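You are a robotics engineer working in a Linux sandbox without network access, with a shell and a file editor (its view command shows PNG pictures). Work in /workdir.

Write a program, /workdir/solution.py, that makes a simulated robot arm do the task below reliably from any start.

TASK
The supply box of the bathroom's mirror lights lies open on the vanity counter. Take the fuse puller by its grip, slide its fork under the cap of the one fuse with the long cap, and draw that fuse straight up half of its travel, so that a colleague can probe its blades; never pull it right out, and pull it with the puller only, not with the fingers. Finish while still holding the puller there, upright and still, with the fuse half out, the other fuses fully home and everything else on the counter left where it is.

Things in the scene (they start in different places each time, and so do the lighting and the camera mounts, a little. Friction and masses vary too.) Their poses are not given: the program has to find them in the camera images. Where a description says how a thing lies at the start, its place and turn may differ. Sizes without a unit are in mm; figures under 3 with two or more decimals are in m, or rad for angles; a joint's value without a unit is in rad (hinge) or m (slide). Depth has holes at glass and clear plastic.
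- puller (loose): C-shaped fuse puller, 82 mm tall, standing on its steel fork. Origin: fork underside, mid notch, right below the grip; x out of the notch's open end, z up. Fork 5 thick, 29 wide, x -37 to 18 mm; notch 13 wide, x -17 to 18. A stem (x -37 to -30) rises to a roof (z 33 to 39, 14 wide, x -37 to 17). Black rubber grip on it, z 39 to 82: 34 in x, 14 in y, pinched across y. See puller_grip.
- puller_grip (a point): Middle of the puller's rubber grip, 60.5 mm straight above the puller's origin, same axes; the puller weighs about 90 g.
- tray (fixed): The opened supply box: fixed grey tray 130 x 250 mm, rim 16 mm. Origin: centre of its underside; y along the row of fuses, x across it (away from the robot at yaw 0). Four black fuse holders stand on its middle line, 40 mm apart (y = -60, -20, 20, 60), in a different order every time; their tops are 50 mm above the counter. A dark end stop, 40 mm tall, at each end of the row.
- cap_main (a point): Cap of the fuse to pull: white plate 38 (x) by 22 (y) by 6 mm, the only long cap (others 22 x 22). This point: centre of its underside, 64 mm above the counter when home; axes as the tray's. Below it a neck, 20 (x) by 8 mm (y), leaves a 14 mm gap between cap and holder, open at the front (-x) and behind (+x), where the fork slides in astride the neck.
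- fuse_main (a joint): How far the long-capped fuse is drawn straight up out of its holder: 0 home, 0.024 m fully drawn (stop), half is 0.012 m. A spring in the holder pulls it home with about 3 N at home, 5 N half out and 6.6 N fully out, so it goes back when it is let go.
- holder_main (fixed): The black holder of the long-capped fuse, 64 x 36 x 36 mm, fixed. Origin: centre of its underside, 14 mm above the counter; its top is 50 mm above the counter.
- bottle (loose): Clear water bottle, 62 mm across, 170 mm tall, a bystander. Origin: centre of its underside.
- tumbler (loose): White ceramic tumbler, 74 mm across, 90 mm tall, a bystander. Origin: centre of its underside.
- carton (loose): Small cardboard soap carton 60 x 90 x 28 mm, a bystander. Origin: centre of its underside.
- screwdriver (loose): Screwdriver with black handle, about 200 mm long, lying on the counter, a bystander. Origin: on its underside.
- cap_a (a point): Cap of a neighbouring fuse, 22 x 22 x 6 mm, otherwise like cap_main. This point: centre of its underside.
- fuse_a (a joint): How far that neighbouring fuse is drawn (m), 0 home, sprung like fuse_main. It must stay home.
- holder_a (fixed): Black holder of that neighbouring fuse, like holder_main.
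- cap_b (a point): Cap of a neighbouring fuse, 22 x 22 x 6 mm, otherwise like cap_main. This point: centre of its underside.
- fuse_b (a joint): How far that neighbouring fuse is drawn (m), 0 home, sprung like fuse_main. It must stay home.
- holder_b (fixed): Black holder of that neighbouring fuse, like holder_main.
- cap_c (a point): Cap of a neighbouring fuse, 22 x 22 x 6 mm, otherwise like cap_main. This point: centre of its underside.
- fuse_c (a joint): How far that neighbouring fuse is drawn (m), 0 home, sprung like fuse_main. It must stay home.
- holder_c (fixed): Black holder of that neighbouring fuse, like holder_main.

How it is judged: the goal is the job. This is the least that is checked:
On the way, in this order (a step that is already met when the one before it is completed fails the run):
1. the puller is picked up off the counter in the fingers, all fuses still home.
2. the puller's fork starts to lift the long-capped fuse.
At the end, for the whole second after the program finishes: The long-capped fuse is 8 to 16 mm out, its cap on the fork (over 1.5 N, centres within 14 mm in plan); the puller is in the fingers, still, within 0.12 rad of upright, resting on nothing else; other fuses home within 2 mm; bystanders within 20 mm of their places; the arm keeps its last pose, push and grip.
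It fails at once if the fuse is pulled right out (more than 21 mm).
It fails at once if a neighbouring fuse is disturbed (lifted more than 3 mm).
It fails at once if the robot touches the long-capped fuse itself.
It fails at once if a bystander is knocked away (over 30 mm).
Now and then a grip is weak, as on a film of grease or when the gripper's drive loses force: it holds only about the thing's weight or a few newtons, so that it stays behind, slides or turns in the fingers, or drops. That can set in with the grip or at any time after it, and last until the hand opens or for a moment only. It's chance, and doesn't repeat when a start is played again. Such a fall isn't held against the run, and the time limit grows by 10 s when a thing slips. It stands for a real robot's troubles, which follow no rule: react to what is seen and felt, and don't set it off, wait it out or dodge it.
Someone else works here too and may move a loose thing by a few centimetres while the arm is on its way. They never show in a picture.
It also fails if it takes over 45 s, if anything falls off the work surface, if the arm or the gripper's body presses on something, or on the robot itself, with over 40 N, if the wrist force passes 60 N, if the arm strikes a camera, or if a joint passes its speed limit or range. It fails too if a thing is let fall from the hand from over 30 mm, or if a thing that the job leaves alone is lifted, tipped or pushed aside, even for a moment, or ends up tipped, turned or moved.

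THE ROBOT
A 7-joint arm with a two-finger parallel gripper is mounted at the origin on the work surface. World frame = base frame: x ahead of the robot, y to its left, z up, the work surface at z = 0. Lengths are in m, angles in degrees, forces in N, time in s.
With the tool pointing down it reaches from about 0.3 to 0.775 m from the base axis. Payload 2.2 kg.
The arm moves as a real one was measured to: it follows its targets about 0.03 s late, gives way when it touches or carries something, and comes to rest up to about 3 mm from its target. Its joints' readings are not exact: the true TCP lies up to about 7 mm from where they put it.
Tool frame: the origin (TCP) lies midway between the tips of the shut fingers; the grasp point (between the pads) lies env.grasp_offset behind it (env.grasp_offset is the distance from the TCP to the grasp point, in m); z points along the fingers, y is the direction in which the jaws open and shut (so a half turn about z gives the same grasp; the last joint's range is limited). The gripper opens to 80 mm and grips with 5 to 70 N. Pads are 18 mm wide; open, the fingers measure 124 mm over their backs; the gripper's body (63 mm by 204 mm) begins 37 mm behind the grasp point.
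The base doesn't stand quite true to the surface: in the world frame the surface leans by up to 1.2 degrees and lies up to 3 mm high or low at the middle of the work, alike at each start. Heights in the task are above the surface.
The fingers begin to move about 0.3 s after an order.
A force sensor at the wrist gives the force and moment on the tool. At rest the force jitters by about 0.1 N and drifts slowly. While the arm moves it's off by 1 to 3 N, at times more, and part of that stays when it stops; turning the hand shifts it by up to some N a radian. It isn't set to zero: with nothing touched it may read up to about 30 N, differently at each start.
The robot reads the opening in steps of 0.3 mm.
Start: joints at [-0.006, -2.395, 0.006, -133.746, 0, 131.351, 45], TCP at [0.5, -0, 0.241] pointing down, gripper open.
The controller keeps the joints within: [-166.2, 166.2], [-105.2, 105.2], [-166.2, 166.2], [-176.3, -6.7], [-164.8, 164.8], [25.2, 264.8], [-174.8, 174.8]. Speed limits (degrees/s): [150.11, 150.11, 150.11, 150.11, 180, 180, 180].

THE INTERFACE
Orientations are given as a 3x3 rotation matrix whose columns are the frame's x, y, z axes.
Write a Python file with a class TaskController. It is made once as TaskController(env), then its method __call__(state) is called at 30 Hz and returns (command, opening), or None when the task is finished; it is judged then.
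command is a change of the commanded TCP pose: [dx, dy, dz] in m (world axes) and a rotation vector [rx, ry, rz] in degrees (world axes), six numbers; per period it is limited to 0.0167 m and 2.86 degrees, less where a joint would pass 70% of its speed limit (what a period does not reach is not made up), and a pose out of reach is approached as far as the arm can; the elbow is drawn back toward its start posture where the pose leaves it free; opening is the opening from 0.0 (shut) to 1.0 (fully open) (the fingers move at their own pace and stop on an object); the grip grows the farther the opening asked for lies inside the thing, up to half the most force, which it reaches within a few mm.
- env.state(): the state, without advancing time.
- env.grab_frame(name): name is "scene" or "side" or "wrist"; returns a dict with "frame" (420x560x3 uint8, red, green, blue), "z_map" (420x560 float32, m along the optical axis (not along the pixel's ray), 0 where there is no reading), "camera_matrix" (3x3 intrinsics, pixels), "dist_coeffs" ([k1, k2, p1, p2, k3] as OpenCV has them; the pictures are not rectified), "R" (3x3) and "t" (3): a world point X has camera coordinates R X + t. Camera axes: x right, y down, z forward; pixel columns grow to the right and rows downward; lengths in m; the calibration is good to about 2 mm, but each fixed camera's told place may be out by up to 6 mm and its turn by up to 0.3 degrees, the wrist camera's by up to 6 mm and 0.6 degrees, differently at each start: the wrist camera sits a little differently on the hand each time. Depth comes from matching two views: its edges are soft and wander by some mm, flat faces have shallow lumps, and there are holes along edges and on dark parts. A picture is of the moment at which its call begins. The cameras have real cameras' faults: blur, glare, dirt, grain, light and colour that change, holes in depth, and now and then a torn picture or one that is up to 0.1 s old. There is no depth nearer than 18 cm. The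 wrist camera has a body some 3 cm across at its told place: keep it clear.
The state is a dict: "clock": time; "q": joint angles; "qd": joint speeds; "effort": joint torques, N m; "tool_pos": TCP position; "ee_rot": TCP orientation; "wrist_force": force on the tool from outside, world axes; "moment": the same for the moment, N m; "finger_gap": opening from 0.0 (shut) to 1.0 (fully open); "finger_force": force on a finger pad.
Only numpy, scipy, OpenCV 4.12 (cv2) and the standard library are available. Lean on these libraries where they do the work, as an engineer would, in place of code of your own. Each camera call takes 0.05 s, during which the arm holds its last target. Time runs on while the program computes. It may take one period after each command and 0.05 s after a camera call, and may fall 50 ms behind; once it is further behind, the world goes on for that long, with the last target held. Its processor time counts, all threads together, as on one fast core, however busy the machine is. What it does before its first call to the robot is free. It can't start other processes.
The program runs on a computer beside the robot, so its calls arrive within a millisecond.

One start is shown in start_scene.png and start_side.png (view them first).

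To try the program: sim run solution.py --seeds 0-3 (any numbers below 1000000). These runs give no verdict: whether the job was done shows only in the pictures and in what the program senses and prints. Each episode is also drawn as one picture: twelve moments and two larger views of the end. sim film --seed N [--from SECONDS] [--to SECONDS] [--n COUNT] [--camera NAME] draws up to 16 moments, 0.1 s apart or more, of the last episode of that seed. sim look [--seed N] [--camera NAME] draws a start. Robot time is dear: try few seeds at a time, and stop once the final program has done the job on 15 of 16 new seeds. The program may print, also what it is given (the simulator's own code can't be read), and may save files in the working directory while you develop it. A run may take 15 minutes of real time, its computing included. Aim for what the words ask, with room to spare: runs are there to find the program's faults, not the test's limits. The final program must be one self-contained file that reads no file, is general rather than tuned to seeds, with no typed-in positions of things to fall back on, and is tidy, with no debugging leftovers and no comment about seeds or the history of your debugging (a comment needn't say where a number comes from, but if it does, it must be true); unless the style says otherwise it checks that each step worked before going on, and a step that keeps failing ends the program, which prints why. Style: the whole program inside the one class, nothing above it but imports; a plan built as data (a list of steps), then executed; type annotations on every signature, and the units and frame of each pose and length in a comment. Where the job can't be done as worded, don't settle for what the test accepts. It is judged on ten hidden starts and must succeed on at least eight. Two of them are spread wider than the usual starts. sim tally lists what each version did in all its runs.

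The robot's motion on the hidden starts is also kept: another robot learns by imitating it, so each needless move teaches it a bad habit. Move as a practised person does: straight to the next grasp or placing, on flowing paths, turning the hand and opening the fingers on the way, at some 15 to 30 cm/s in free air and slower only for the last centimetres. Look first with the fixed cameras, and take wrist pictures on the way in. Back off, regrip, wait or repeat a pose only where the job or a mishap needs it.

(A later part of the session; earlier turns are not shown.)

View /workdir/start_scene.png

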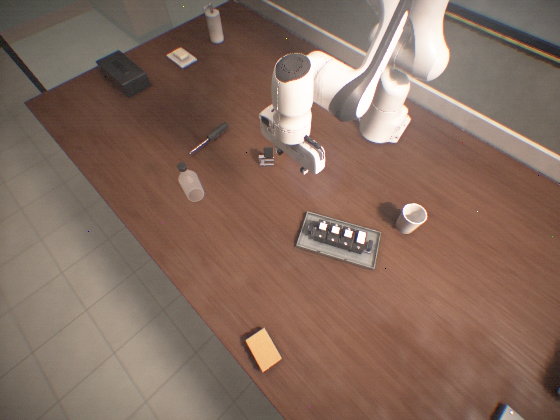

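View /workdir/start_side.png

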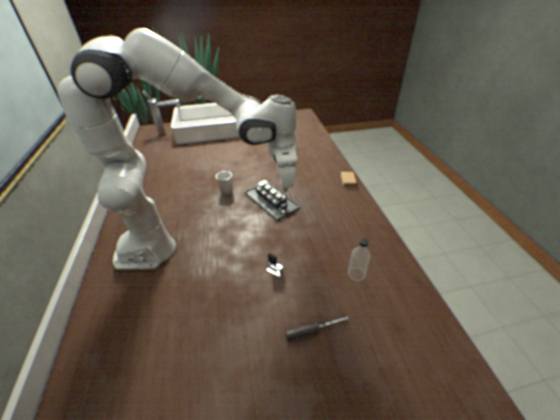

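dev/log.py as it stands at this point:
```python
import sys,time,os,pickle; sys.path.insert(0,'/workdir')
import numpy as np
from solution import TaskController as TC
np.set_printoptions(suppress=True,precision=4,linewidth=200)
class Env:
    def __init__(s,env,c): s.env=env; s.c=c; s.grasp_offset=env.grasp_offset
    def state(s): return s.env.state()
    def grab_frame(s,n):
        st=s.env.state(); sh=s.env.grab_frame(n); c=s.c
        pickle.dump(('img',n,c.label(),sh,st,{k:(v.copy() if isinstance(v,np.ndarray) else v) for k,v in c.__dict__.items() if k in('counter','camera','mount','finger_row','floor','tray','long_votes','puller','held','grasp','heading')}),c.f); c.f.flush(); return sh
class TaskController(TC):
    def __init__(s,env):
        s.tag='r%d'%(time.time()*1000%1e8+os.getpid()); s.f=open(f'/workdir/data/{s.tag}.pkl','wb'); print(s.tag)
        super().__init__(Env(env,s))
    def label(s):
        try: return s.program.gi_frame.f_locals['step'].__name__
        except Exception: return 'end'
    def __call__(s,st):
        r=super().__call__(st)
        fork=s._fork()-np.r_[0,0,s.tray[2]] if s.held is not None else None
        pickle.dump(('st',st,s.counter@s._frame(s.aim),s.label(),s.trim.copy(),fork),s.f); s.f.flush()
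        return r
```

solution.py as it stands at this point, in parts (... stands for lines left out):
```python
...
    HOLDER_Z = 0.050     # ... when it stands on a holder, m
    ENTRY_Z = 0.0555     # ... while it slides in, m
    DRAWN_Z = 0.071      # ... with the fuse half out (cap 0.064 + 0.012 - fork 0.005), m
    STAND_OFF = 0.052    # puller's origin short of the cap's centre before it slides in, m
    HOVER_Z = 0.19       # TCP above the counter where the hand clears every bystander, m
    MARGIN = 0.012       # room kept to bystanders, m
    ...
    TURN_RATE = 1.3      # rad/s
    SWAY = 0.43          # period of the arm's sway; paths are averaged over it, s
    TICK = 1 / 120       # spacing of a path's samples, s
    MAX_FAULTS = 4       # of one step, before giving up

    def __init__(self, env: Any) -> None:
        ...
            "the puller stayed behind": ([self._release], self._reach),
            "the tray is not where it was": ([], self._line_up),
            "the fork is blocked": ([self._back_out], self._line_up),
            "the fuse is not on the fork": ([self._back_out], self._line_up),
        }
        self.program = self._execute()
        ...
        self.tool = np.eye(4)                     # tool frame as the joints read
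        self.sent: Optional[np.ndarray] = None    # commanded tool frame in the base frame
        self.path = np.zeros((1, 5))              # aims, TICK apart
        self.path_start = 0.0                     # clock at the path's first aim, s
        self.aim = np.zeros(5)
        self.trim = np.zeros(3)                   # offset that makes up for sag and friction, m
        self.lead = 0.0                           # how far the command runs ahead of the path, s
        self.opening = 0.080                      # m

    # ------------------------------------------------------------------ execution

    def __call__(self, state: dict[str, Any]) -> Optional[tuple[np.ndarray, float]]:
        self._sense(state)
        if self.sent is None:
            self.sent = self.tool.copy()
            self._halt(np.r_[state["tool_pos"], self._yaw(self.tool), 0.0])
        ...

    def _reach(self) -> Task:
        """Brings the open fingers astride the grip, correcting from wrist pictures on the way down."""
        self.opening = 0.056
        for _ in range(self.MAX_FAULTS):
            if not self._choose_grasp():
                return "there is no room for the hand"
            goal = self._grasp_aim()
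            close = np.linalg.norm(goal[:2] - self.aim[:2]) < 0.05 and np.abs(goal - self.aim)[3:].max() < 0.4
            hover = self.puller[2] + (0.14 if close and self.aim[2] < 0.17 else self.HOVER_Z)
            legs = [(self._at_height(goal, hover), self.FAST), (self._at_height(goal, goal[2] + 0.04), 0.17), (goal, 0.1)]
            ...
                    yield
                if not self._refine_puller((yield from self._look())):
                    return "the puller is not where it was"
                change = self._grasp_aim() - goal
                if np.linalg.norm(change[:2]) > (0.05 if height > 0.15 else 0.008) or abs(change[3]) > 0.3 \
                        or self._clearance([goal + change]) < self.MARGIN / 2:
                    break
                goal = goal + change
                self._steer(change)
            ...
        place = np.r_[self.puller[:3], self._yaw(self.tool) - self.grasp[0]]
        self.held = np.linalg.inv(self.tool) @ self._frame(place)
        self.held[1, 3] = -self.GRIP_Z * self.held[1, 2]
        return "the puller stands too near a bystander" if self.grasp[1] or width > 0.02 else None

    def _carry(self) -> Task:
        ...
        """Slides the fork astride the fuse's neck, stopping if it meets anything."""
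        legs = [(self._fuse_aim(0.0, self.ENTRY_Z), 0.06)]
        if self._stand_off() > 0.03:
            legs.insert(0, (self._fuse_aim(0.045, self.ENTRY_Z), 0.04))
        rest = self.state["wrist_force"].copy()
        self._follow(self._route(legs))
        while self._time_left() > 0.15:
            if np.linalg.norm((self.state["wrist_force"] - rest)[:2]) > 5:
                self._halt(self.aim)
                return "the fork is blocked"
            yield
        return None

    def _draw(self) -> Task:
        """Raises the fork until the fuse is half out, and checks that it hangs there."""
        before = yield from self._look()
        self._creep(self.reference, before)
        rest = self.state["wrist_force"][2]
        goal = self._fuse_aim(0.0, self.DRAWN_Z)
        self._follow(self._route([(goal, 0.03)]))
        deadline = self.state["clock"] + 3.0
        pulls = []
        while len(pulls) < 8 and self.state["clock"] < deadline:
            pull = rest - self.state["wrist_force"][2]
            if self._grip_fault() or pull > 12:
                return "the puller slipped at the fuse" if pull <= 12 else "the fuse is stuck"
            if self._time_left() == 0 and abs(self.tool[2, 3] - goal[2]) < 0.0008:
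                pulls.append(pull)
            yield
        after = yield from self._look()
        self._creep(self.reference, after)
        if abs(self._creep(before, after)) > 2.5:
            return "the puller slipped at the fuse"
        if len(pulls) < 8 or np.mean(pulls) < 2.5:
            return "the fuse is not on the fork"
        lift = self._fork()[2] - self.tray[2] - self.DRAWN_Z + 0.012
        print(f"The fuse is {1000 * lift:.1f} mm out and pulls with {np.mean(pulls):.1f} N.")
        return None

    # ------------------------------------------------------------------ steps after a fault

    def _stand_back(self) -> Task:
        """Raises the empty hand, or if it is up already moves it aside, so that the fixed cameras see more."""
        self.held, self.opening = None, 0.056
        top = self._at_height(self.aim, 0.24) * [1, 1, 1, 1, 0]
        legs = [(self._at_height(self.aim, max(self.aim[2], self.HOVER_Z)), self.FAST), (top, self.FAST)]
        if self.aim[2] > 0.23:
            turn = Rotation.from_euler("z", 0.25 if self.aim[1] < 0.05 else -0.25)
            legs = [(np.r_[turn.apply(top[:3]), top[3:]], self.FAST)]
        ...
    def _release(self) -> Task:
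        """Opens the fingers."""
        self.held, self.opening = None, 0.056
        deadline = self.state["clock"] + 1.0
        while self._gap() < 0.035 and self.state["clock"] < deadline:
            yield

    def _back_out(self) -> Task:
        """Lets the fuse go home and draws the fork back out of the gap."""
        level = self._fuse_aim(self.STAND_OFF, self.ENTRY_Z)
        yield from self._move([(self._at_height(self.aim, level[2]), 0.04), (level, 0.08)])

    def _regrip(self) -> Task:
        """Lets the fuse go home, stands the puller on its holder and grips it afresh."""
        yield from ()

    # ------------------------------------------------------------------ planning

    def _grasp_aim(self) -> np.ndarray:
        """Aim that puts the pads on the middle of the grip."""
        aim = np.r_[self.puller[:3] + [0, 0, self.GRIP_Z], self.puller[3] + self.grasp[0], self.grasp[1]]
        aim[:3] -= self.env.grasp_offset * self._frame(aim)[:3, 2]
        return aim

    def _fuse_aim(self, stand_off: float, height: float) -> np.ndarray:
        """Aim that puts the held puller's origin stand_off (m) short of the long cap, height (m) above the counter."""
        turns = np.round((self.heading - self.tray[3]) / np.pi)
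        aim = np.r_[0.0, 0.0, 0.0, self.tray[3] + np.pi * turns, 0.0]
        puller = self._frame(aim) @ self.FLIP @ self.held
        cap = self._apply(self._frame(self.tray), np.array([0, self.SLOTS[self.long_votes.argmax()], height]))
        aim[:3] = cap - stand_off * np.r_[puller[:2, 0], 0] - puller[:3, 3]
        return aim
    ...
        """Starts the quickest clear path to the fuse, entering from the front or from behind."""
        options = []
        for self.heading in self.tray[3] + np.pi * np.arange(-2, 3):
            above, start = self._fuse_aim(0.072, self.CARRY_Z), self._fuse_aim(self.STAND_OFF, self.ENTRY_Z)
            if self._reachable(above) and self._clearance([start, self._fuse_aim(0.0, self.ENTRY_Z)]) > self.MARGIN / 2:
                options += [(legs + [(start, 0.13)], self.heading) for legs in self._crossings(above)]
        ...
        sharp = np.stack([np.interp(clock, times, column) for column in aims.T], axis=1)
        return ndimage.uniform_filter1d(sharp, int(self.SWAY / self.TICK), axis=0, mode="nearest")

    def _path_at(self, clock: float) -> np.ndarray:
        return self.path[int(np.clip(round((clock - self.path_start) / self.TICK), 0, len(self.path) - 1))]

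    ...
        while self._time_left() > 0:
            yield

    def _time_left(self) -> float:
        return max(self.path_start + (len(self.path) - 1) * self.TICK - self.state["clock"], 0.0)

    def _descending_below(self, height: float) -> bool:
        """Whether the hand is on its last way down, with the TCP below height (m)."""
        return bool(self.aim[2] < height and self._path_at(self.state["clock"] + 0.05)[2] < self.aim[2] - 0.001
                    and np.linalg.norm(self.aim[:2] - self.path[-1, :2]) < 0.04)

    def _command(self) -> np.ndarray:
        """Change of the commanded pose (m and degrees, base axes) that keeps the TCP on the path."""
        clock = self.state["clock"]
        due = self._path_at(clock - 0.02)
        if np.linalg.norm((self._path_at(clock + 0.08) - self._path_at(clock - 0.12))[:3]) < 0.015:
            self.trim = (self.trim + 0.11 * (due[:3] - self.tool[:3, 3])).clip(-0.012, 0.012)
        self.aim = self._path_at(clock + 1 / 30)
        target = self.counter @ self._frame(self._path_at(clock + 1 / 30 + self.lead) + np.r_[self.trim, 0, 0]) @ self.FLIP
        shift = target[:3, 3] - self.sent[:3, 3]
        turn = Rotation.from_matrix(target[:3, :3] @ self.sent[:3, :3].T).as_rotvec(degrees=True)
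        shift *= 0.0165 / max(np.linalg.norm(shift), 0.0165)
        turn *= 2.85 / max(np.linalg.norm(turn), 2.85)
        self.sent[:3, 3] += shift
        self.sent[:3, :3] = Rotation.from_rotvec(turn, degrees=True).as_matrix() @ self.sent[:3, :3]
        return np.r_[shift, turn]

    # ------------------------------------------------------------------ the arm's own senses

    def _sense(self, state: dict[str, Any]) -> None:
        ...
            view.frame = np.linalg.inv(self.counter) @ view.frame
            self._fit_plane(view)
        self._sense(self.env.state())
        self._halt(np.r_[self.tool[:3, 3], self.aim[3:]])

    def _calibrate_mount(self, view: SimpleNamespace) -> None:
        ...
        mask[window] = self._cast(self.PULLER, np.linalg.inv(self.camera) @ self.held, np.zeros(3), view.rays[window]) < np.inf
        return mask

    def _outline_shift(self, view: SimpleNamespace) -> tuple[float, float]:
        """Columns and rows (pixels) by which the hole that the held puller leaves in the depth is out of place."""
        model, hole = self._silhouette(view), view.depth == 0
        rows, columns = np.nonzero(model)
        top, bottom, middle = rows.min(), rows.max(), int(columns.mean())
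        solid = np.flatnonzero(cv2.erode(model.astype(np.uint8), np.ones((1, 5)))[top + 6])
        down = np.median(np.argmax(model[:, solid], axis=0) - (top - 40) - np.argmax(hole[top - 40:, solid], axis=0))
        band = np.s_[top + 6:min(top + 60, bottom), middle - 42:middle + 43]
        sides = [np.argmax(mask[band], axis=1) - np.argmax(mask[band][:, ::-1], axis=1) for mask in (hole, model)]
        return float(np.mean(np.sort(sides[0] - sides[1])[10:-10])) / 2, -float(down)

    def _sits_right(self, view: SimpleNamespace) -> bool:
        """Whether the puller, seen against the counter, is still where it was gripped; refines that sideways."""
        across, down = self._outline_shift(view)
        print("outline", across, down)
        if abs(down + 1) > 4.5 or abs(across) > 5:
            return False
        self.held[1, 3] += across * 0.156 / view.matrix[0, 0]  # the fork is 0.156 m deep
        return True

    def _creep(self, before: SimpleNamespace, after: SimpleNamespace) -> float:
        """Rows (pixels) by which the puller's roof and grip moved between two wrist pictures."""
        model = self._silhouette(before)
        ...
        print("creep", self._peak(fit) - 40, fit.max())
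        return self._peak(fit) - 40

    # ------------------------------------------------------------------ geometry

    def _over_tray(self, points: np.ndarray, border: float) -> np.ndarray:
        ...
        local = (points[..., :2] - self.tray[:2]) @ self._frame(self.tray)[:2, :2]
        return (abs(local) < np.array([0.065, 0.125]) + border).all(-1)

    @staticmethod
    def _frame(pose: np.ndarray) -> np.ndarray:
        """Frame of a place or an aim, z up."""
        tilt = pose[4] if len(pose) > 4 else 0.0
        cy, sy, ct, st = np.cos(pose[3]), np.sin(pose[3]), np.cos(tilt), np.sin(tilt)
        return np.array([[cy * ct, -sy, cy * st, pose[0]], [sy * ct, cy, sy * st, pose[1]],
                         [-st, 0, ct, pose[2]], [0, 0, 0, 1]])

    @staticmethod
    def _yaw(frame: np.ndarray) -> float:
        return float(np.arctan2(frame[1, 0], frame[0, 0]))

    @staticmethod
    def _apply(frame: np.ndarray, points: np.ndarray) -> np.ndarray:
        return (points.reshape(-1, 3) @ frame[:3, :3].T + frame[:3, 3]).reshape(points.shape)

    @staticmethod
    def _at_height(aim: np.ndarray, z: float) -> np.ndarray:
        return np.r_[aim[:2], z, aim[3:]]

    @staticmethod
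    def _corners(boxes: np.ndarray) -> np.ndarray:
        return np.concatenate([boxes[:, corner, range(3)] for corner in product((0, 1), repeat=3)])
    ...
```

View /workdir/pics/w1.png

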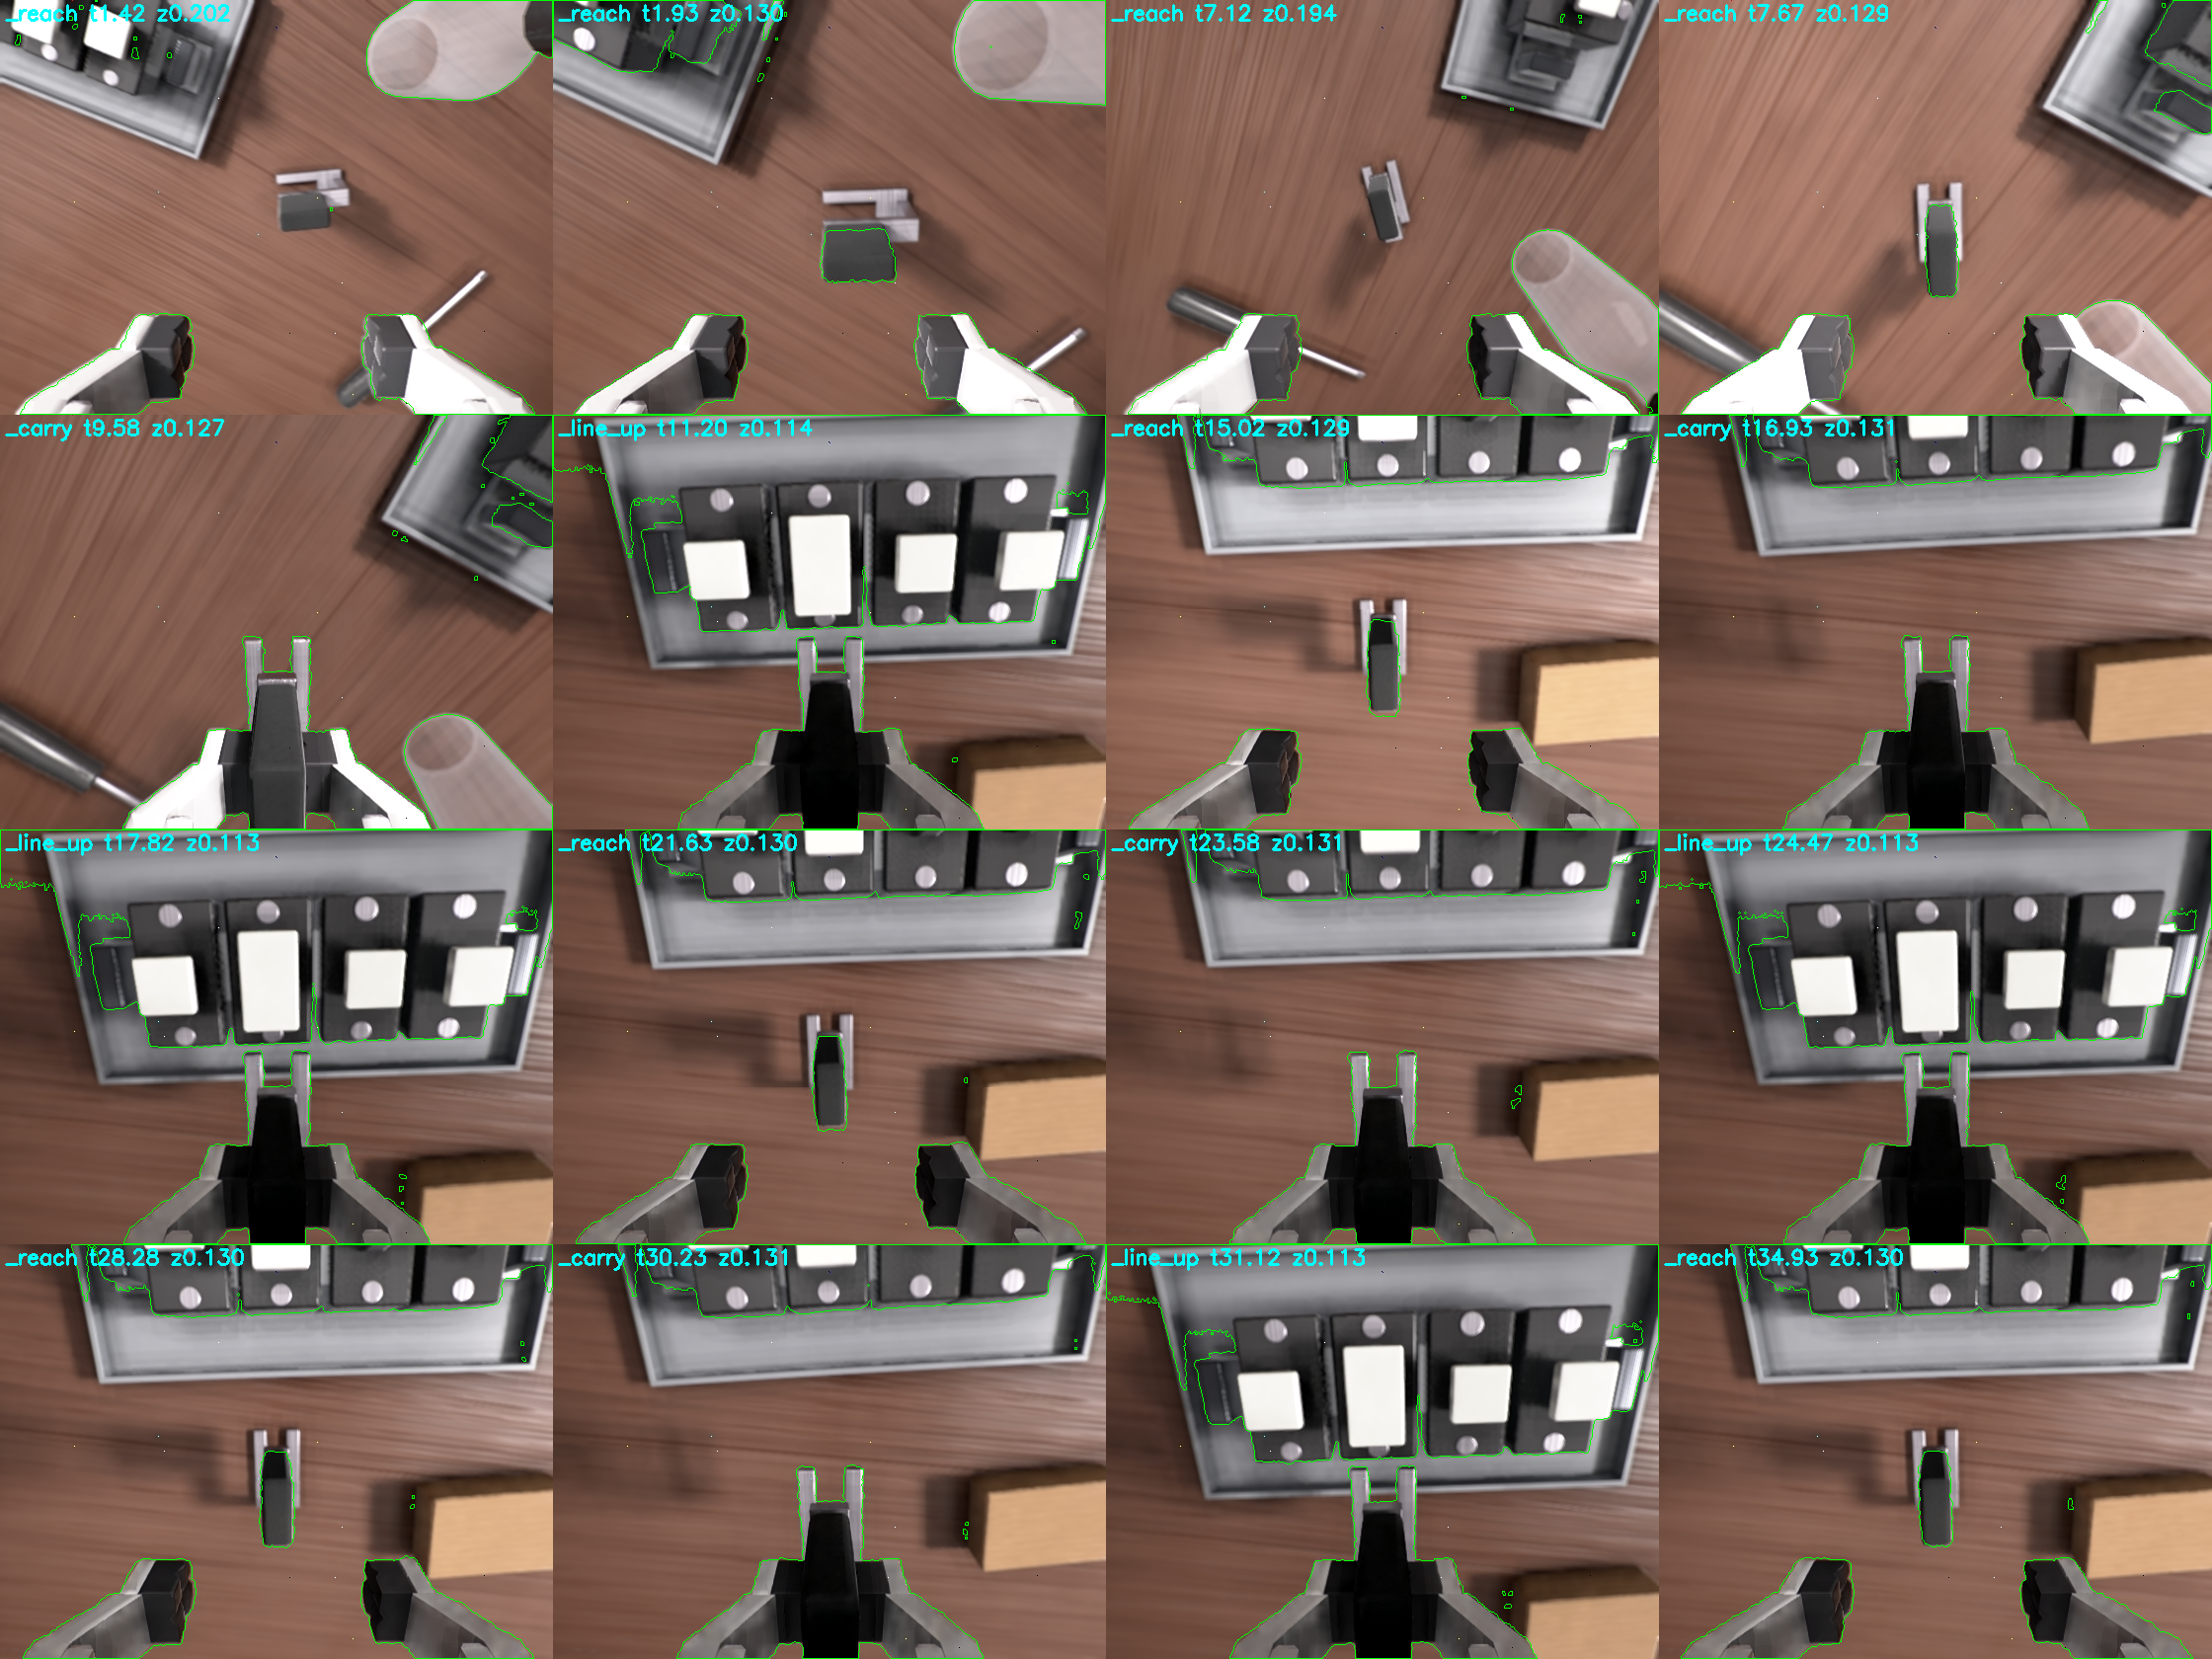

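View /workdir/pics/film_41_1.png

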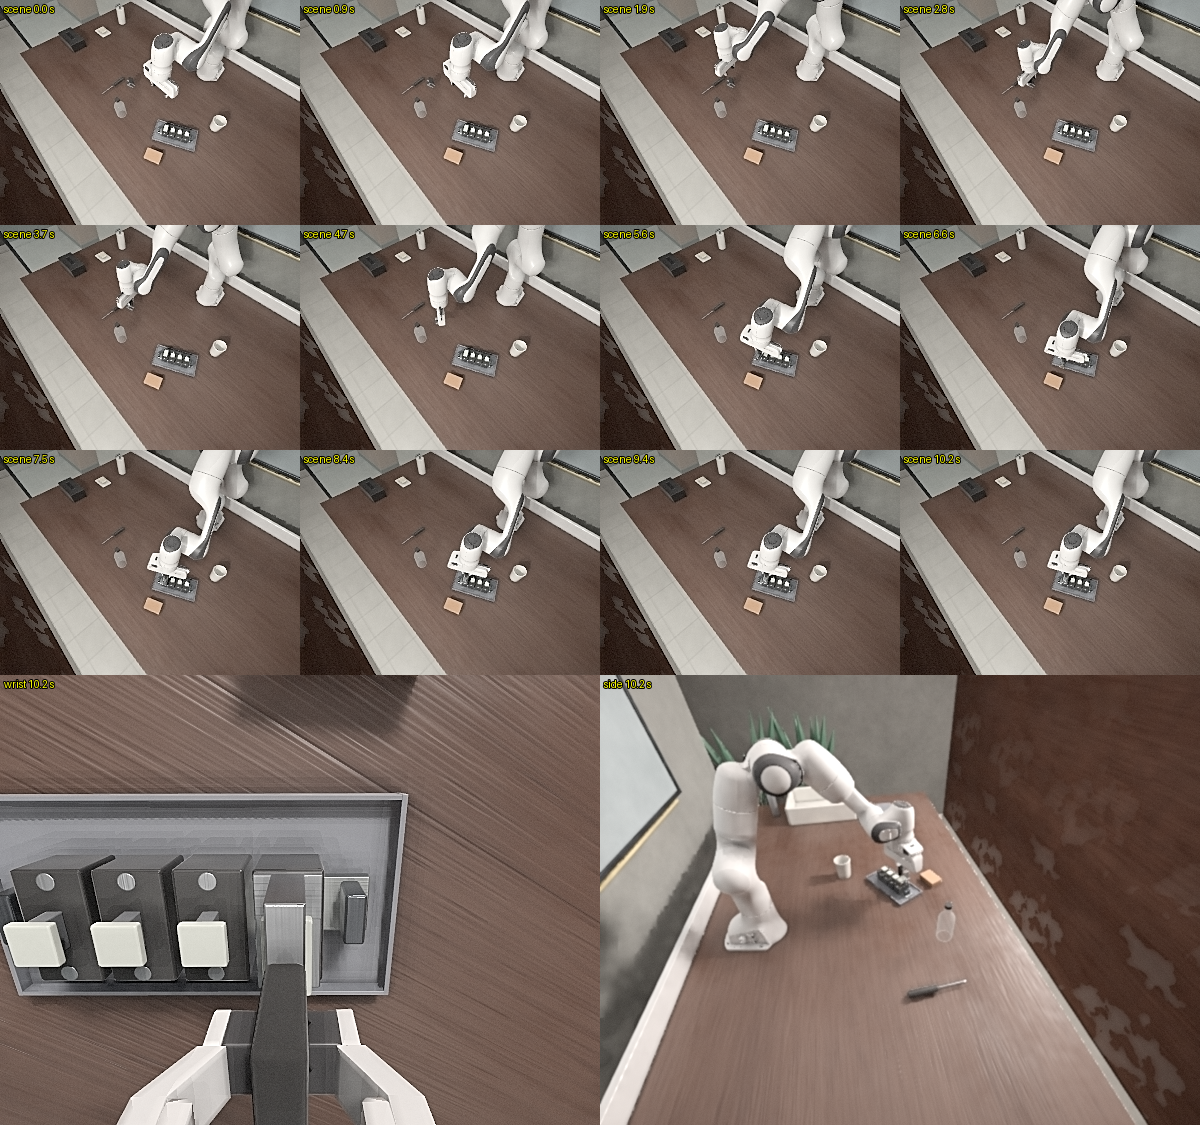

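```bash
cd /workdir; python3 - <<'E'
s=open('solution.py').read()
def cut(a,b,new):
    global s
    i=s.index(a); j=s.index(b,i); s=s[:i]+new+s[j:]
def rep(a,b):
    global s
    assert a in s,a
    s=s.replace(a,b)
cut("    def _outline_shift","    def _sits_right",'''    def _outline_shift(self, view: SimpleNamespace) -> tuple[float, float]:
        """Columns and rows (pixels) by which the hole that the held puller leaves in the depth is out of place."""
        model, hole = self._silhouette(view), view.depth == 0
        top = np.argmax(model.any(1))
        columns = np.flatnonzero(ndimage.binary_erosion(model[top + 6], iterations=3))
        down = np.median(np.argmin(model[top + 12::-1, columns], 0) - np.argmin(hole[top + 12::-1, columns], 0))
        left, right, rows = columns[0] + 3, columns[-1] - 3, slice(top + 6, top + 56)
        sides = [np.argmin(mask[rows, right:], 1) - np.argmin(mask[rows, left::-1], 1) for mask in (hole, model)]
        return float(np.sort(sides[0] - sides[1])[12:-12].mean() / 2), float(down)

''')
rep("abs(down + 1) > 4.5","abs(down) > 4.5")
rep("STAND_OFF = 0.052","STAND_OFF = 0.056"); rep("self._fuse_aim(0.072,","self._fuse_aim(0.075,"); rep("self._fuse_aim(0.045, self.ENTRY_Z), 0.04)","self._fuse_aim(0.044, self.ENTRY_Z), 0.05)")
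cut("    def _path_at","    def _move",'''    def _path_at(self, ahead: float) -> np.ndarray:
        """Aim some time (s) further along the path."""
        return self.path[int(np.clip(round((self.progress + ahead) / self.TICK), 0, len(self.path) - 1))]

    def _follow(self, path: np.ndarray) -> None:
        """Starts a path, letting the motion under way fade into it."""
        velocity = (self._path_at(self.TICK) - self.aim) / self.TICK
        times = np.arange(len(path))[:, None] * self.TICK
        self.path, self.progress = np.vstack([path + velocity * times * np.exp(-times / 0.07), path[-1]]), 0.0

    def _steer(self, change: np.ndarray) -> None:
        """Shifts the rest of the path smoothly by a change of aim."""
        duration = max(self.SWAY, np.linalg.norm(change[:3]) / 0.15)
        extra = int(max(self.progress + duration - len(self.path) * self.TICK, 0) / self.TICK) + 2
        self.path = np.pad(self.path, ((0, extra), (0, 0)), mode="edge")
        ramp = (np.arange(len(self.path)) * self.TICK - self.progress) / duration
        self.path = self.path + ramp.clip(0, 1)[:, None] * change

    def _halt(self, aim: np.ndarray) -> None:
        self.aim, self.path, self.progress = aim, aim[None], 0.0

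''')
cut("    def _time_left","    # ------------------------------------------------------------------ the arm's own",'''    def _time_left(self) -> float:
        return max((len(self.path) - 1) * self.TICK - self.progress, 0.0)

    def _descending_below(self, height: float) -> bool:
        """Whether the hand is on its last way down, with the TCP below height (m)."""
        return bool(self._path_at(0.05)[2] + 0.001 < self.aim[2] < height
                    and np.linalg.norm(self.aim[:2] - self.path[-1, :2]) < 0.04)

    def _command(self) -> np.ndarray:
        """Change of the commanded pose (m and degrees, base axes) that keeps the TCP on the path."""
        self.progress += min(self.state["clock"] - self.commanded_at, 0.09)
        self.commanded_at, self.aim = self.state["clock"], self._path_at(0.0)
        motion = self._path_at(0.05) - self._path_at(-0.15)
        if np.linalg.norm(motion[:3]) < 0.015 and np.linalg.norm(motion[3:]) < 0.03:
            error = self._difference(self._frame(self._path_at(-0.06)) @ self.FLIP, self.tool)
            self.trim = (self.trim + 0.11 * error).clip(-self.MAX_TRIM, self.MAX_TRIM)
        target = self.counter @ self._frame(self._path_at(self.lead)) @ self.FLIP
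        step = self._difference(self._shifted(target, self.trim), self.sent)
        step[:3] *= 0.0165 / max(np.linalg.norm(step[:3]), 0.0165)
        step[3:] *= 0.0497 / max(np.linalg.norm(step[3:]), 0.0497)
        self.sent = self._shifted(self.sent, step)
        return np.r_[step[:3], np.degrees(step[3:])]

''')
rep('''    @staticmethod
    def _yaw(''','''    @staticmethod
    def _difference(frame: np.ndarray, other: np.ndarray) -> np.ndarray:
        """Shift (m) and rotation vector (rad) from the other frame to the frame."""
        return np.r_[frame[:3, 3] - other[:3, 3], Rotation.from_matrix(frame[:3, :3] @ other[:3, :3].T).as_rotvec()]

    @staticmethod
    def _shifted(frame: np.ndarray, step: np.ndarray) -> np.ndarray:
        """The frame after a shift (m) and a rotation vector (rad)."""
        moved = np.eye(4)
        moved[:3, :3], moved[:3, 3] = Rotation.from_rotvec(step[3:]).as_matrix() @ frame[:3, :3], frame[:3, 3] + step[:3]
        return moved

    @staticmethod
    def _yaw(''')
rep("""        self.path_start = 0.0                     # clock at the path's first aim, s
""","""        self.progress = 0.0                       # time along the path, s
        self.commanded_at = 0.0                   # clock at the last command, s
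""")
rep("self.trim = np.zeros(3)                   # offset that makes up for sag and friction, m","self.trim = np.zeros(6)                   # shift (m) and turn (rad) that make up for sag and friction")
rep("    MAX_FAULTS =","    MAX_TRIM = np.array([0.012] * 3 + [0.05] * 3)  # m, rad\n    MAX_FAULTS =")
rep("""                change = self._grasp_aim() - goal
                if np.linalg.norm(change[:2]) > (0.05 if height > 0.15 else 0.008) or abs(change[3]) > 0.3 \\
                        or self._clearance([goal + change]) < self.MARGIN / 2:
""","""                if self._awkward() or self._clearance([self._grasp_aim()]) < self.MARGIN / 2:
                    self._choose_grasp()
                change = self._grasp_aim() - goal
                if np.linalg.norm(change[:2]) > (0.05 if height > 0.15 else 0.008) or abs(change[3:]).max() > 0.25 \\
                        or self._clearance([goal + change]) < self.MARGIN / 2:
""")
rep("if self.grasp[1] or width > 0.02 else None","if self._awkward() else None")
rep("    def _fuse_aim","""    def _awkward(self) -> bool:
        \"\"\"Whether the chosen grasp is tilted or along the grip, and so only fit for moving the puller clear.\"\"\"
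        return bool(self.grasp[1] or abs(np.sin(self.grasp[0])) > 0.5)

    def _fuse_aim""")
cut("        while self._time_left() > 0.15:\n            if np.linalg.norm((self.state","    # ------------------------------------------------------------------ steps after",'''        while self._time_left() > 0.15:
            if np.linalg.norm((self.state["wrist_force"] - rest)[:2]) > 5:
                self._halt(self.aim)
                return "the fork is blocked"
            yield
        creep = yield from self._creep()
        if self._gap() < 0.008:
            return "the puller fell"
        if abs(creep) > 9:
            return "the fork is blocked"
        return "the puller slipped at the fuse" if abs(creep) > 2.5 else None

    def _draw(self) -> Task:
        """Raises the fork until the fuse is half out, and checks that it hangs there."""
        goal = self._fuse_aim(0.0, self.DRAWN_Z)
        self._follow(self._route([(goal, 0.03)]))
        rest, contact, pulls = self.state["wrist_force"][2], None, []
        deadline = self.state["clock"] + 3.0
        while len(pulls) < 6 and self.state["clock"] < deadline:
            pull = rest - self.state["wrist_force"][2]
            if pull > 12:
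                self._halt(self._at_height(self.aim, self.tool[2, 3]))
                return "the fuse is stuck"
            if self._grip_fault():
                return "the puller slipped at the fuse"
            if pull < 2:
                contact = self.tool[2, 3]
            if self._time_left() == 0 and abs(self.tool[2, 3] - goal[2]) < 0.001:
                pulls.append(pull)
            yield
        if abs((yield from self._creep())) > 2.5:
            return "the puller slipped at the fuse"
        lift = self.tool[2, 3] - contact
        if len(pulls) < 6 or np.mean(pulls) < 3:
            return "the fuse is not on the fork"
        if abs(lift - 0.012) > 0.003:
            return "the puller slipped at the fuse"
        print(f"Done: the fuse rose {1000 * lift:.1f} mm from first contact and pulls with {np.mean(pulls):.1f} N.")
        return None

''')
cut('''    def _regrip''',"    # ------------------------------------------------------------------ planning",'''    def _regrip(self) -> Task:
        """Lets the fuse go home, stands the puller on the fuse's holder and grips it afresh."""
        standing = self._at_height(self.aim, self._fuse_aim(0.0, self.HOLDER_Z + 0.0005)[2])
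        yield from self._lower([(self._at_height(self.aim, standing[2] + 0.015), 0.05)], standing)
        self.opening = 0.03
        yield from self._until(lambda: self._gap() > 0.02, 1.0)
        self._follow(self._route([(standing, 0.08)]))
        yield from self._until(lambda: self._time_left() < 0.3, 1.0)
        if not (yield from self._close(0.014)):
            return "the puller fell" if self._gap() < 0.008 else "the puller slipped at the fuse"
        creep = yield from self._creep()
        if abs(creep) > 24:
            return "the fork is blocked"
        self.held[0, 3] -= creep / 3000  # the grip's foot moves 3 pixels for a mm
        self.reference = yield from self._look()
        return None

''')
rep('''        self.opening = 0.0
        deadline = self.state["clock"] + 1.3
        while self.state["clock"] < deadline and (self.state["finger_force"] < 25 or self._time_left() > 0):
            yield
        width = 0.014 if abs(np.sin(self.grasp[0])) < 0.5 else 0.034
        if abs(self._gap() - width) > 0.004 or self.state["finger_force"] < 15:
''','''        if not (yield from self._close(0.014 if abs(np.sin(self.grasp[0])) < 0.5 else 0.034)):
''')
rep('''        deadline = self.state["clock"] + 1.0
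        while self._gap() < 0.035 and self.state["clock"] < deadline:
            yield
''','''        gap = self._gap()
        yield from self._until(lambda: self._gap() > max(gap + 0.008, 0.03), 1.0)
''')
rep('''    def _time_left''','''    def _until(self, done: Callable[[], bool], patience: float) -> Task:
        """Lets the motion run until done, for at most patience (s)."""
        deadline = self.state["clock"] + patience
        while not done() and self.state["clock"] < deadline:
            yield

    def _close(self, width: float) -> Task:
        """Closes the fingers; true if they press on a thing of that width (m)."""
        self.opening = 0.0
        yield from self._until(lambda: self.state["finger_force"] > 25 and self._time_left() == 0, 1.2)
        return abs(self._gap() - width) < 0.004 and self.state["finger_force"] > 15

    def _time_left''')
cut("    def _creep","    # ------------------------------------------------------------------ geometry",'''    def _creep(self) -> Task:
        """Rows (pixels) by which the puller's roof and grip have moved in the wrist picture since the reference."""
        model = self._silhouette(self.reference)
        middle = int(np.flatnonzero(model[int(self.finger_row) - 10]).mean())
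        rows, columns = np.flatnonzero(model[:, middle]), slice(middle - 8, middle + 9)
        strip = self.reference.image[rows[0]:rows[-1], columns]
        for _ in range(2):  # a doubtful picture may be torn, so a second one decides
            view = yield from self._look()
            fit = cv2.matchTemplate(view.image[rows[0] - 40:rows[-1] + 40, columns], strip, cv2.TM_CCOEFF_NORMED)[:, 0]
            creep = self._peak(fit) - 40 if fit.max() > 0.5 else np.inf
            print("creep", creep, fit.max())
            if abs(creep) < 2.5:
                break
        return creep

''')
rep('''            "the fuse is not on the fork"''','''            "the puller slipped at the fuse": ([self._regrip], self._insert),
            "the fuse is stuck": ([self._back_out], self._line_up),
            "the fuse is not on the fork"''')
rep("""        self._halt(np.r_[self.tool[:3, 3], self.aim[3:]])""","""        self._halt(np.r_[self.tool[:3, 3], self.aim[3:]])""")
open('solution.py','w').write(s)
E
sed -i 's/S\[i\]\[4\]\*1e3/S[i][4][:3]*1e3/' dev/v6.py
cat > dev/go.sh <<'E'
#!/bin/bash
sim run ${2:-dev/log.py} --seeds $1 | sed -E 's/([0-9]\.[0-9]{4})[0-9]+/\1/g; s/\(forces smoothed[^)]*\)//' | grep -v drawn, | tee -a dev/runs.txt
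E
chmod +x dev/go.sh; dev/go.sh 0-7
```

```text
seed 0: ran (21.77 s, 0.5 s of it while the program computed)
  peaks : {'wrist_N': 6.75, 'joint_speed': 0.24}
  printed:
    r26436996
    tray [ 0.6328  0.0256  0.0037 -0.357 ] 0.9543
    puller [ 0.4973 -0.2726 -0.0016 -1.1775] 0.9558
    wrist puller [ 0.5021 -0.268   0.0043 -1.1789] 0.9817
    wrist puller [ 0.5015 -0.2689  0.0043 -1.1713] 0.9655
    outline -0.8076 -6.0
    4.2 s, carry: the puller slipped
    wrist puller [ 0.5047 -0.2749  0.0043 -1.1694] 0.9505
    outline -0.3461 1.5
    outline -0.6730 1.0
    tray [ 0.634   0.0247  0.0037 -0.3524] 0.9505
    creep -0.3485 0.9351
    creep -7.7577 0.8962
    creep -7.5894 0.8928
    13.1 s, draw: the puller slipped at the fuse
    creep -11.0994 0.9006
    creep -3.8832 0.9266
    creep -0.0444 0.9722
    creep -16.0167 0.9620
    creep -15.9883 0.9697
    16.9 s, draw: the puller slipped at the fuse
    creep -0.1983 0.9564
    creep -0.1478 0.9850
    creep -0.4149 0.9582
    Done: the fuse rose 12.3 mm from first contact and pulls with 5.4 N.
seed 1: ran (10.62 s, 0.53 s of it while the program computed)
  peaks : {'wrist_N': 6.38, 'joint_speed': 0.25}
  printed:
    r26436955
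    tray [0.5326 0.1799 0.0053 0.5307] 0.9480
    puller [ 0.4846 -0.2865 -0.0025  1.8389] 0.9899
    wrist puller [ 0.4854 -0.287   0.0057  1.8239] 0.9799
    wrist puller [ 0.4851 -0.287   0.006   1.8072] 0.9759
    outline -0.7115 -1.0
    outline -0.2884 -1.0
    tray [0.5334 0.1791 0.0058 0.5307] 0.9654
    creep -0.0668 0.9832
    creep -0.0750 0.9824
    Done: the fuse rose 12.8 mm from first contact and pulls with 5.5 N.
seed 2: ran (13.0 s, 0.5 s of it while the program computed)
  peaks : {'wrist_N': 6.48, 'joint_speed': 0.24}; upsets: ['puller was moved 19 mm at 1.8 s']
  printed:
    r26436802
    tray [0.5659 0.0798 0.0022 0.0024] 0.9547
    puller [ 0.5365 -0.2855 -0.0015  0.091 ] 0.9441
    wrist puller [ 0.5549 -0.2961  0.003   0.1358] 0.9477
    wrist puller [ 0.5555 -0.2953  0.0028  0.1359] 0.9728
    outline 0.4230 0.0
    outline 0.2115 0.0
    tray [0.5653 0.0809 0.0025 0.0041] 0.9609
    creep -8.3034 0.9058
    creep -8.3669 0.9050
    7.7 s, insert: the puller slipped at the fuse
    creep -9.5649 0.9071
    creep -9.5099 0.9069
    creep 0.0679 0.9994
    creep -0.0681 0.9977
    Done: the fuse rose 11.2 mm from first contact and pulls with 5.5 N.
seed 3: ran (11.0 s, 0.53 s of it while the program computed)
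  peaks : {'wrist_N': 6.53, 'joint_speed': 0.42}; upsets: ['puller was moved 25 mm at 1.1 s']
  printed:
    r26436885
    tray [ 0.5971 -0.0103  0.0047  0.1624] 0.9576
    puller [ 0.5849 -0.2563 -0.0025  2.2475] 0.9969
    wrist puller [ 0.5727 -0.231   0.0051  2.2067] 0.9739
    wrist puller [ 0.5728 -0.2311  0.0055  2.2221] 0.9775
    wrist puller [ 0.5735 -0.2306  0.0053  2.2371] 0.9744
    outline -0.7692 -1.0
    outline 0.1538 -1.0
    tray [ 0.5976 -0.0106  0.0057  0.162 ] 0.9561
    creep 0.1051 0.9745
    creep 0.1155 0.9776
    Done: the fuse rose 12.8 mm from first contact and pulls with 5.6 N.
seed 4: ran (19.63 s, 0.48 s of it while the program computed)
  peaks : {'wrist_N': 3.88, 'joint_speed': 0.6}
  printed:
    r26457183
    tray [0.4876 0.2303 0.004  0.2624] 0.9497
    puller [ 0.447  -0.2585  0.0012 -1.6486] 0.9204
    wrist puller [ 0.4522 -0.2551  0.004  -1.5921] 0.9681
    wrist puller [ 0.4525 -0.2553  0.004  -1.5939] 0.9642
    outline -0.2692 1.0
    outline 0.0384 0.0
    tray [0.4906 0.2306 0.0039 0.2578] 0.9533
    creep -25.7509 0.8454
    creep -25.6766 0.8415
    8.0 s, insert: the fork is blocked
    outline -0.0769 0.0
    tray [0.4905 0.2307 0.004  0.2581] 0.9551
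    creep -25.5229 0.8546
    creep -25.6396 0.8530
    10.5 s, insert: the fork is blocked
    outline 0.3076 0.0
    tray [0.4906 0.2308 0.004  0.2581] 0.9573
    creep -25.3309 0.8508
    creep -25.4890 0.8467
    13.1 s, insert: the fork is blocked
    outline -0.3653 0.0
    tray [0.4904 0.2309 0.004  0.259 ] 0.9603
    creep -25.3783 0.8502
    creep -25.5926 0.8464
    15.7 s, insert: the fork is blocked
    outline 0.3461 0.0
    tray [0.4905 0.2308 0.004  0.2569] 0.9560
    creep -25.5252 0.8493
    creep -25.6239 0.8501
    18.3 s, insert: the fork is blocked
    Giving up: insert keeps failing because the fork is blocked.
seed 5: ran (13.53 s, 0.37 s of it while the program computed)
  peaks : {'wrist_N': 6.11, 'joint_speed': 0.61}
  printed:
    r26457254
    tray [ 0.5518  0.1589  0.0017 -0.3582] 0.9533
    puller [ 0.4465 -0.299   0.0012  1.461 ] 0.9808
    wrist puller [ 0.4491 -0.2931  0.0017  1.4892] 0.9652
    wrist puller [ 0.4493 -0.2932  0.0018  1.4807] 0.9716
    outline -0.3846 2.0
    outline 0.3269 2.0
    tray [ 0.5513  0.1602  0.0023 -0.3522] 0.9522
    creep -6.4411 0.9657
    creep -6.4250 0.9653
    8.2 s, insert: the puller slipped at the fuse
    creep -6.9277 0.9616
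    creep -6.9894 0.9631
    creep 0.0470 0.9966
    creep -0.2382 0.9944
    Done: the fuse rose 12.1 mm from first contact and pulls with 5.5 N.
seed 6: ran (12.4 s, 1.42 s of it while the program computed)
  peaks : {'wrist_N': 4.17, 'joint_speed': 0.56}
  printed:
    r26463866
    tray [ 0.428   0.0349 -0.0003  0.0409] 0.9632
    puller [ 0.6119 -0.1338 -0.0013  2.2042] 0.9567
    wrist puller [ 0.6107 -0.1336  0.0006  2.2009] 0.9626
    wrist puller [ 0.6629 -0.1604  0.001   1.7334] 0.8151
    2.9 s, reach: there is no room for the hand
    puller [ 0.6114 -0.1333 -0.0016  2.2006] 0.9926
    wrist puller [ 0.6112 -0.134   0.0005  2.2075] 0.9566
    wrist puller [ 0.6613 -0.1578  0.0009  1.7133] 0.7995
    5.0 s, reach: there is no room for the hand
    puller [ 0.6111 -0.1337 -0.0013  2.2341] 0.9700
    wrist puller [ 0.611  -0.1341  0.0005  2.2115] 0.9507
    wrist puller [ 0.6621 -0.1586  0.0009  1.7244] 0.8055
    7.1 s, reach: there is no room for the hand
    puller [ 0.6117 -0.1334 -0.0014  2.1749] 1.0015
    wrist puller [ 0.6111 -0.134   0.0005  2.209 ] 0.9610
    wrist puller [ 0.662  -0.1595  0.0009  1.7458] 0.8085
    9.1 s, reach: there is no room for the hand
    puller [ 0.6123 -0.1341 -0.0015  2.2048] 0.9814
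    wrist puller [ 0.6113 -0.1342  0.0005  2.2075] 0.9508
    wrist puller [ 0.6629 -0.1599  0.0009  1.7253] 0.8155
    11.1 s, reach: there is no room for the hand
    Giving up: reach keeps failing because there is no room for the hand.
seed 7: ran (9.14 s, 0.29 s of it while the program computed)
  peaks : {'wrist_N': 6.58, 'joint_speed': 0.41}
  printed:
    r26484200
    tray [0.5461 0.1717 0.0039 0.1148] 0.9581
    puller [ 0.5232 -0.1123 -0.0021 -2.7804] 0.9444
    wrist puller [ 0.53   -0.1094  0.0043 -2.8342] 0.9618
    wrist puller [ 0.5298 -0.1089  0.0043 -2.8456] 0.9743
    outline -1.0384 -2.0
    outline 0.3269 -2.0
    tray [0.5482 0.1722 0.0053 0.1148] 0.9724
    creep -0.1963 0.9463
    creep -0.2020 0.9614
    Done: the fuse rose 12.8 mm from first contact and pulls with 5.6 N.
8 run
```

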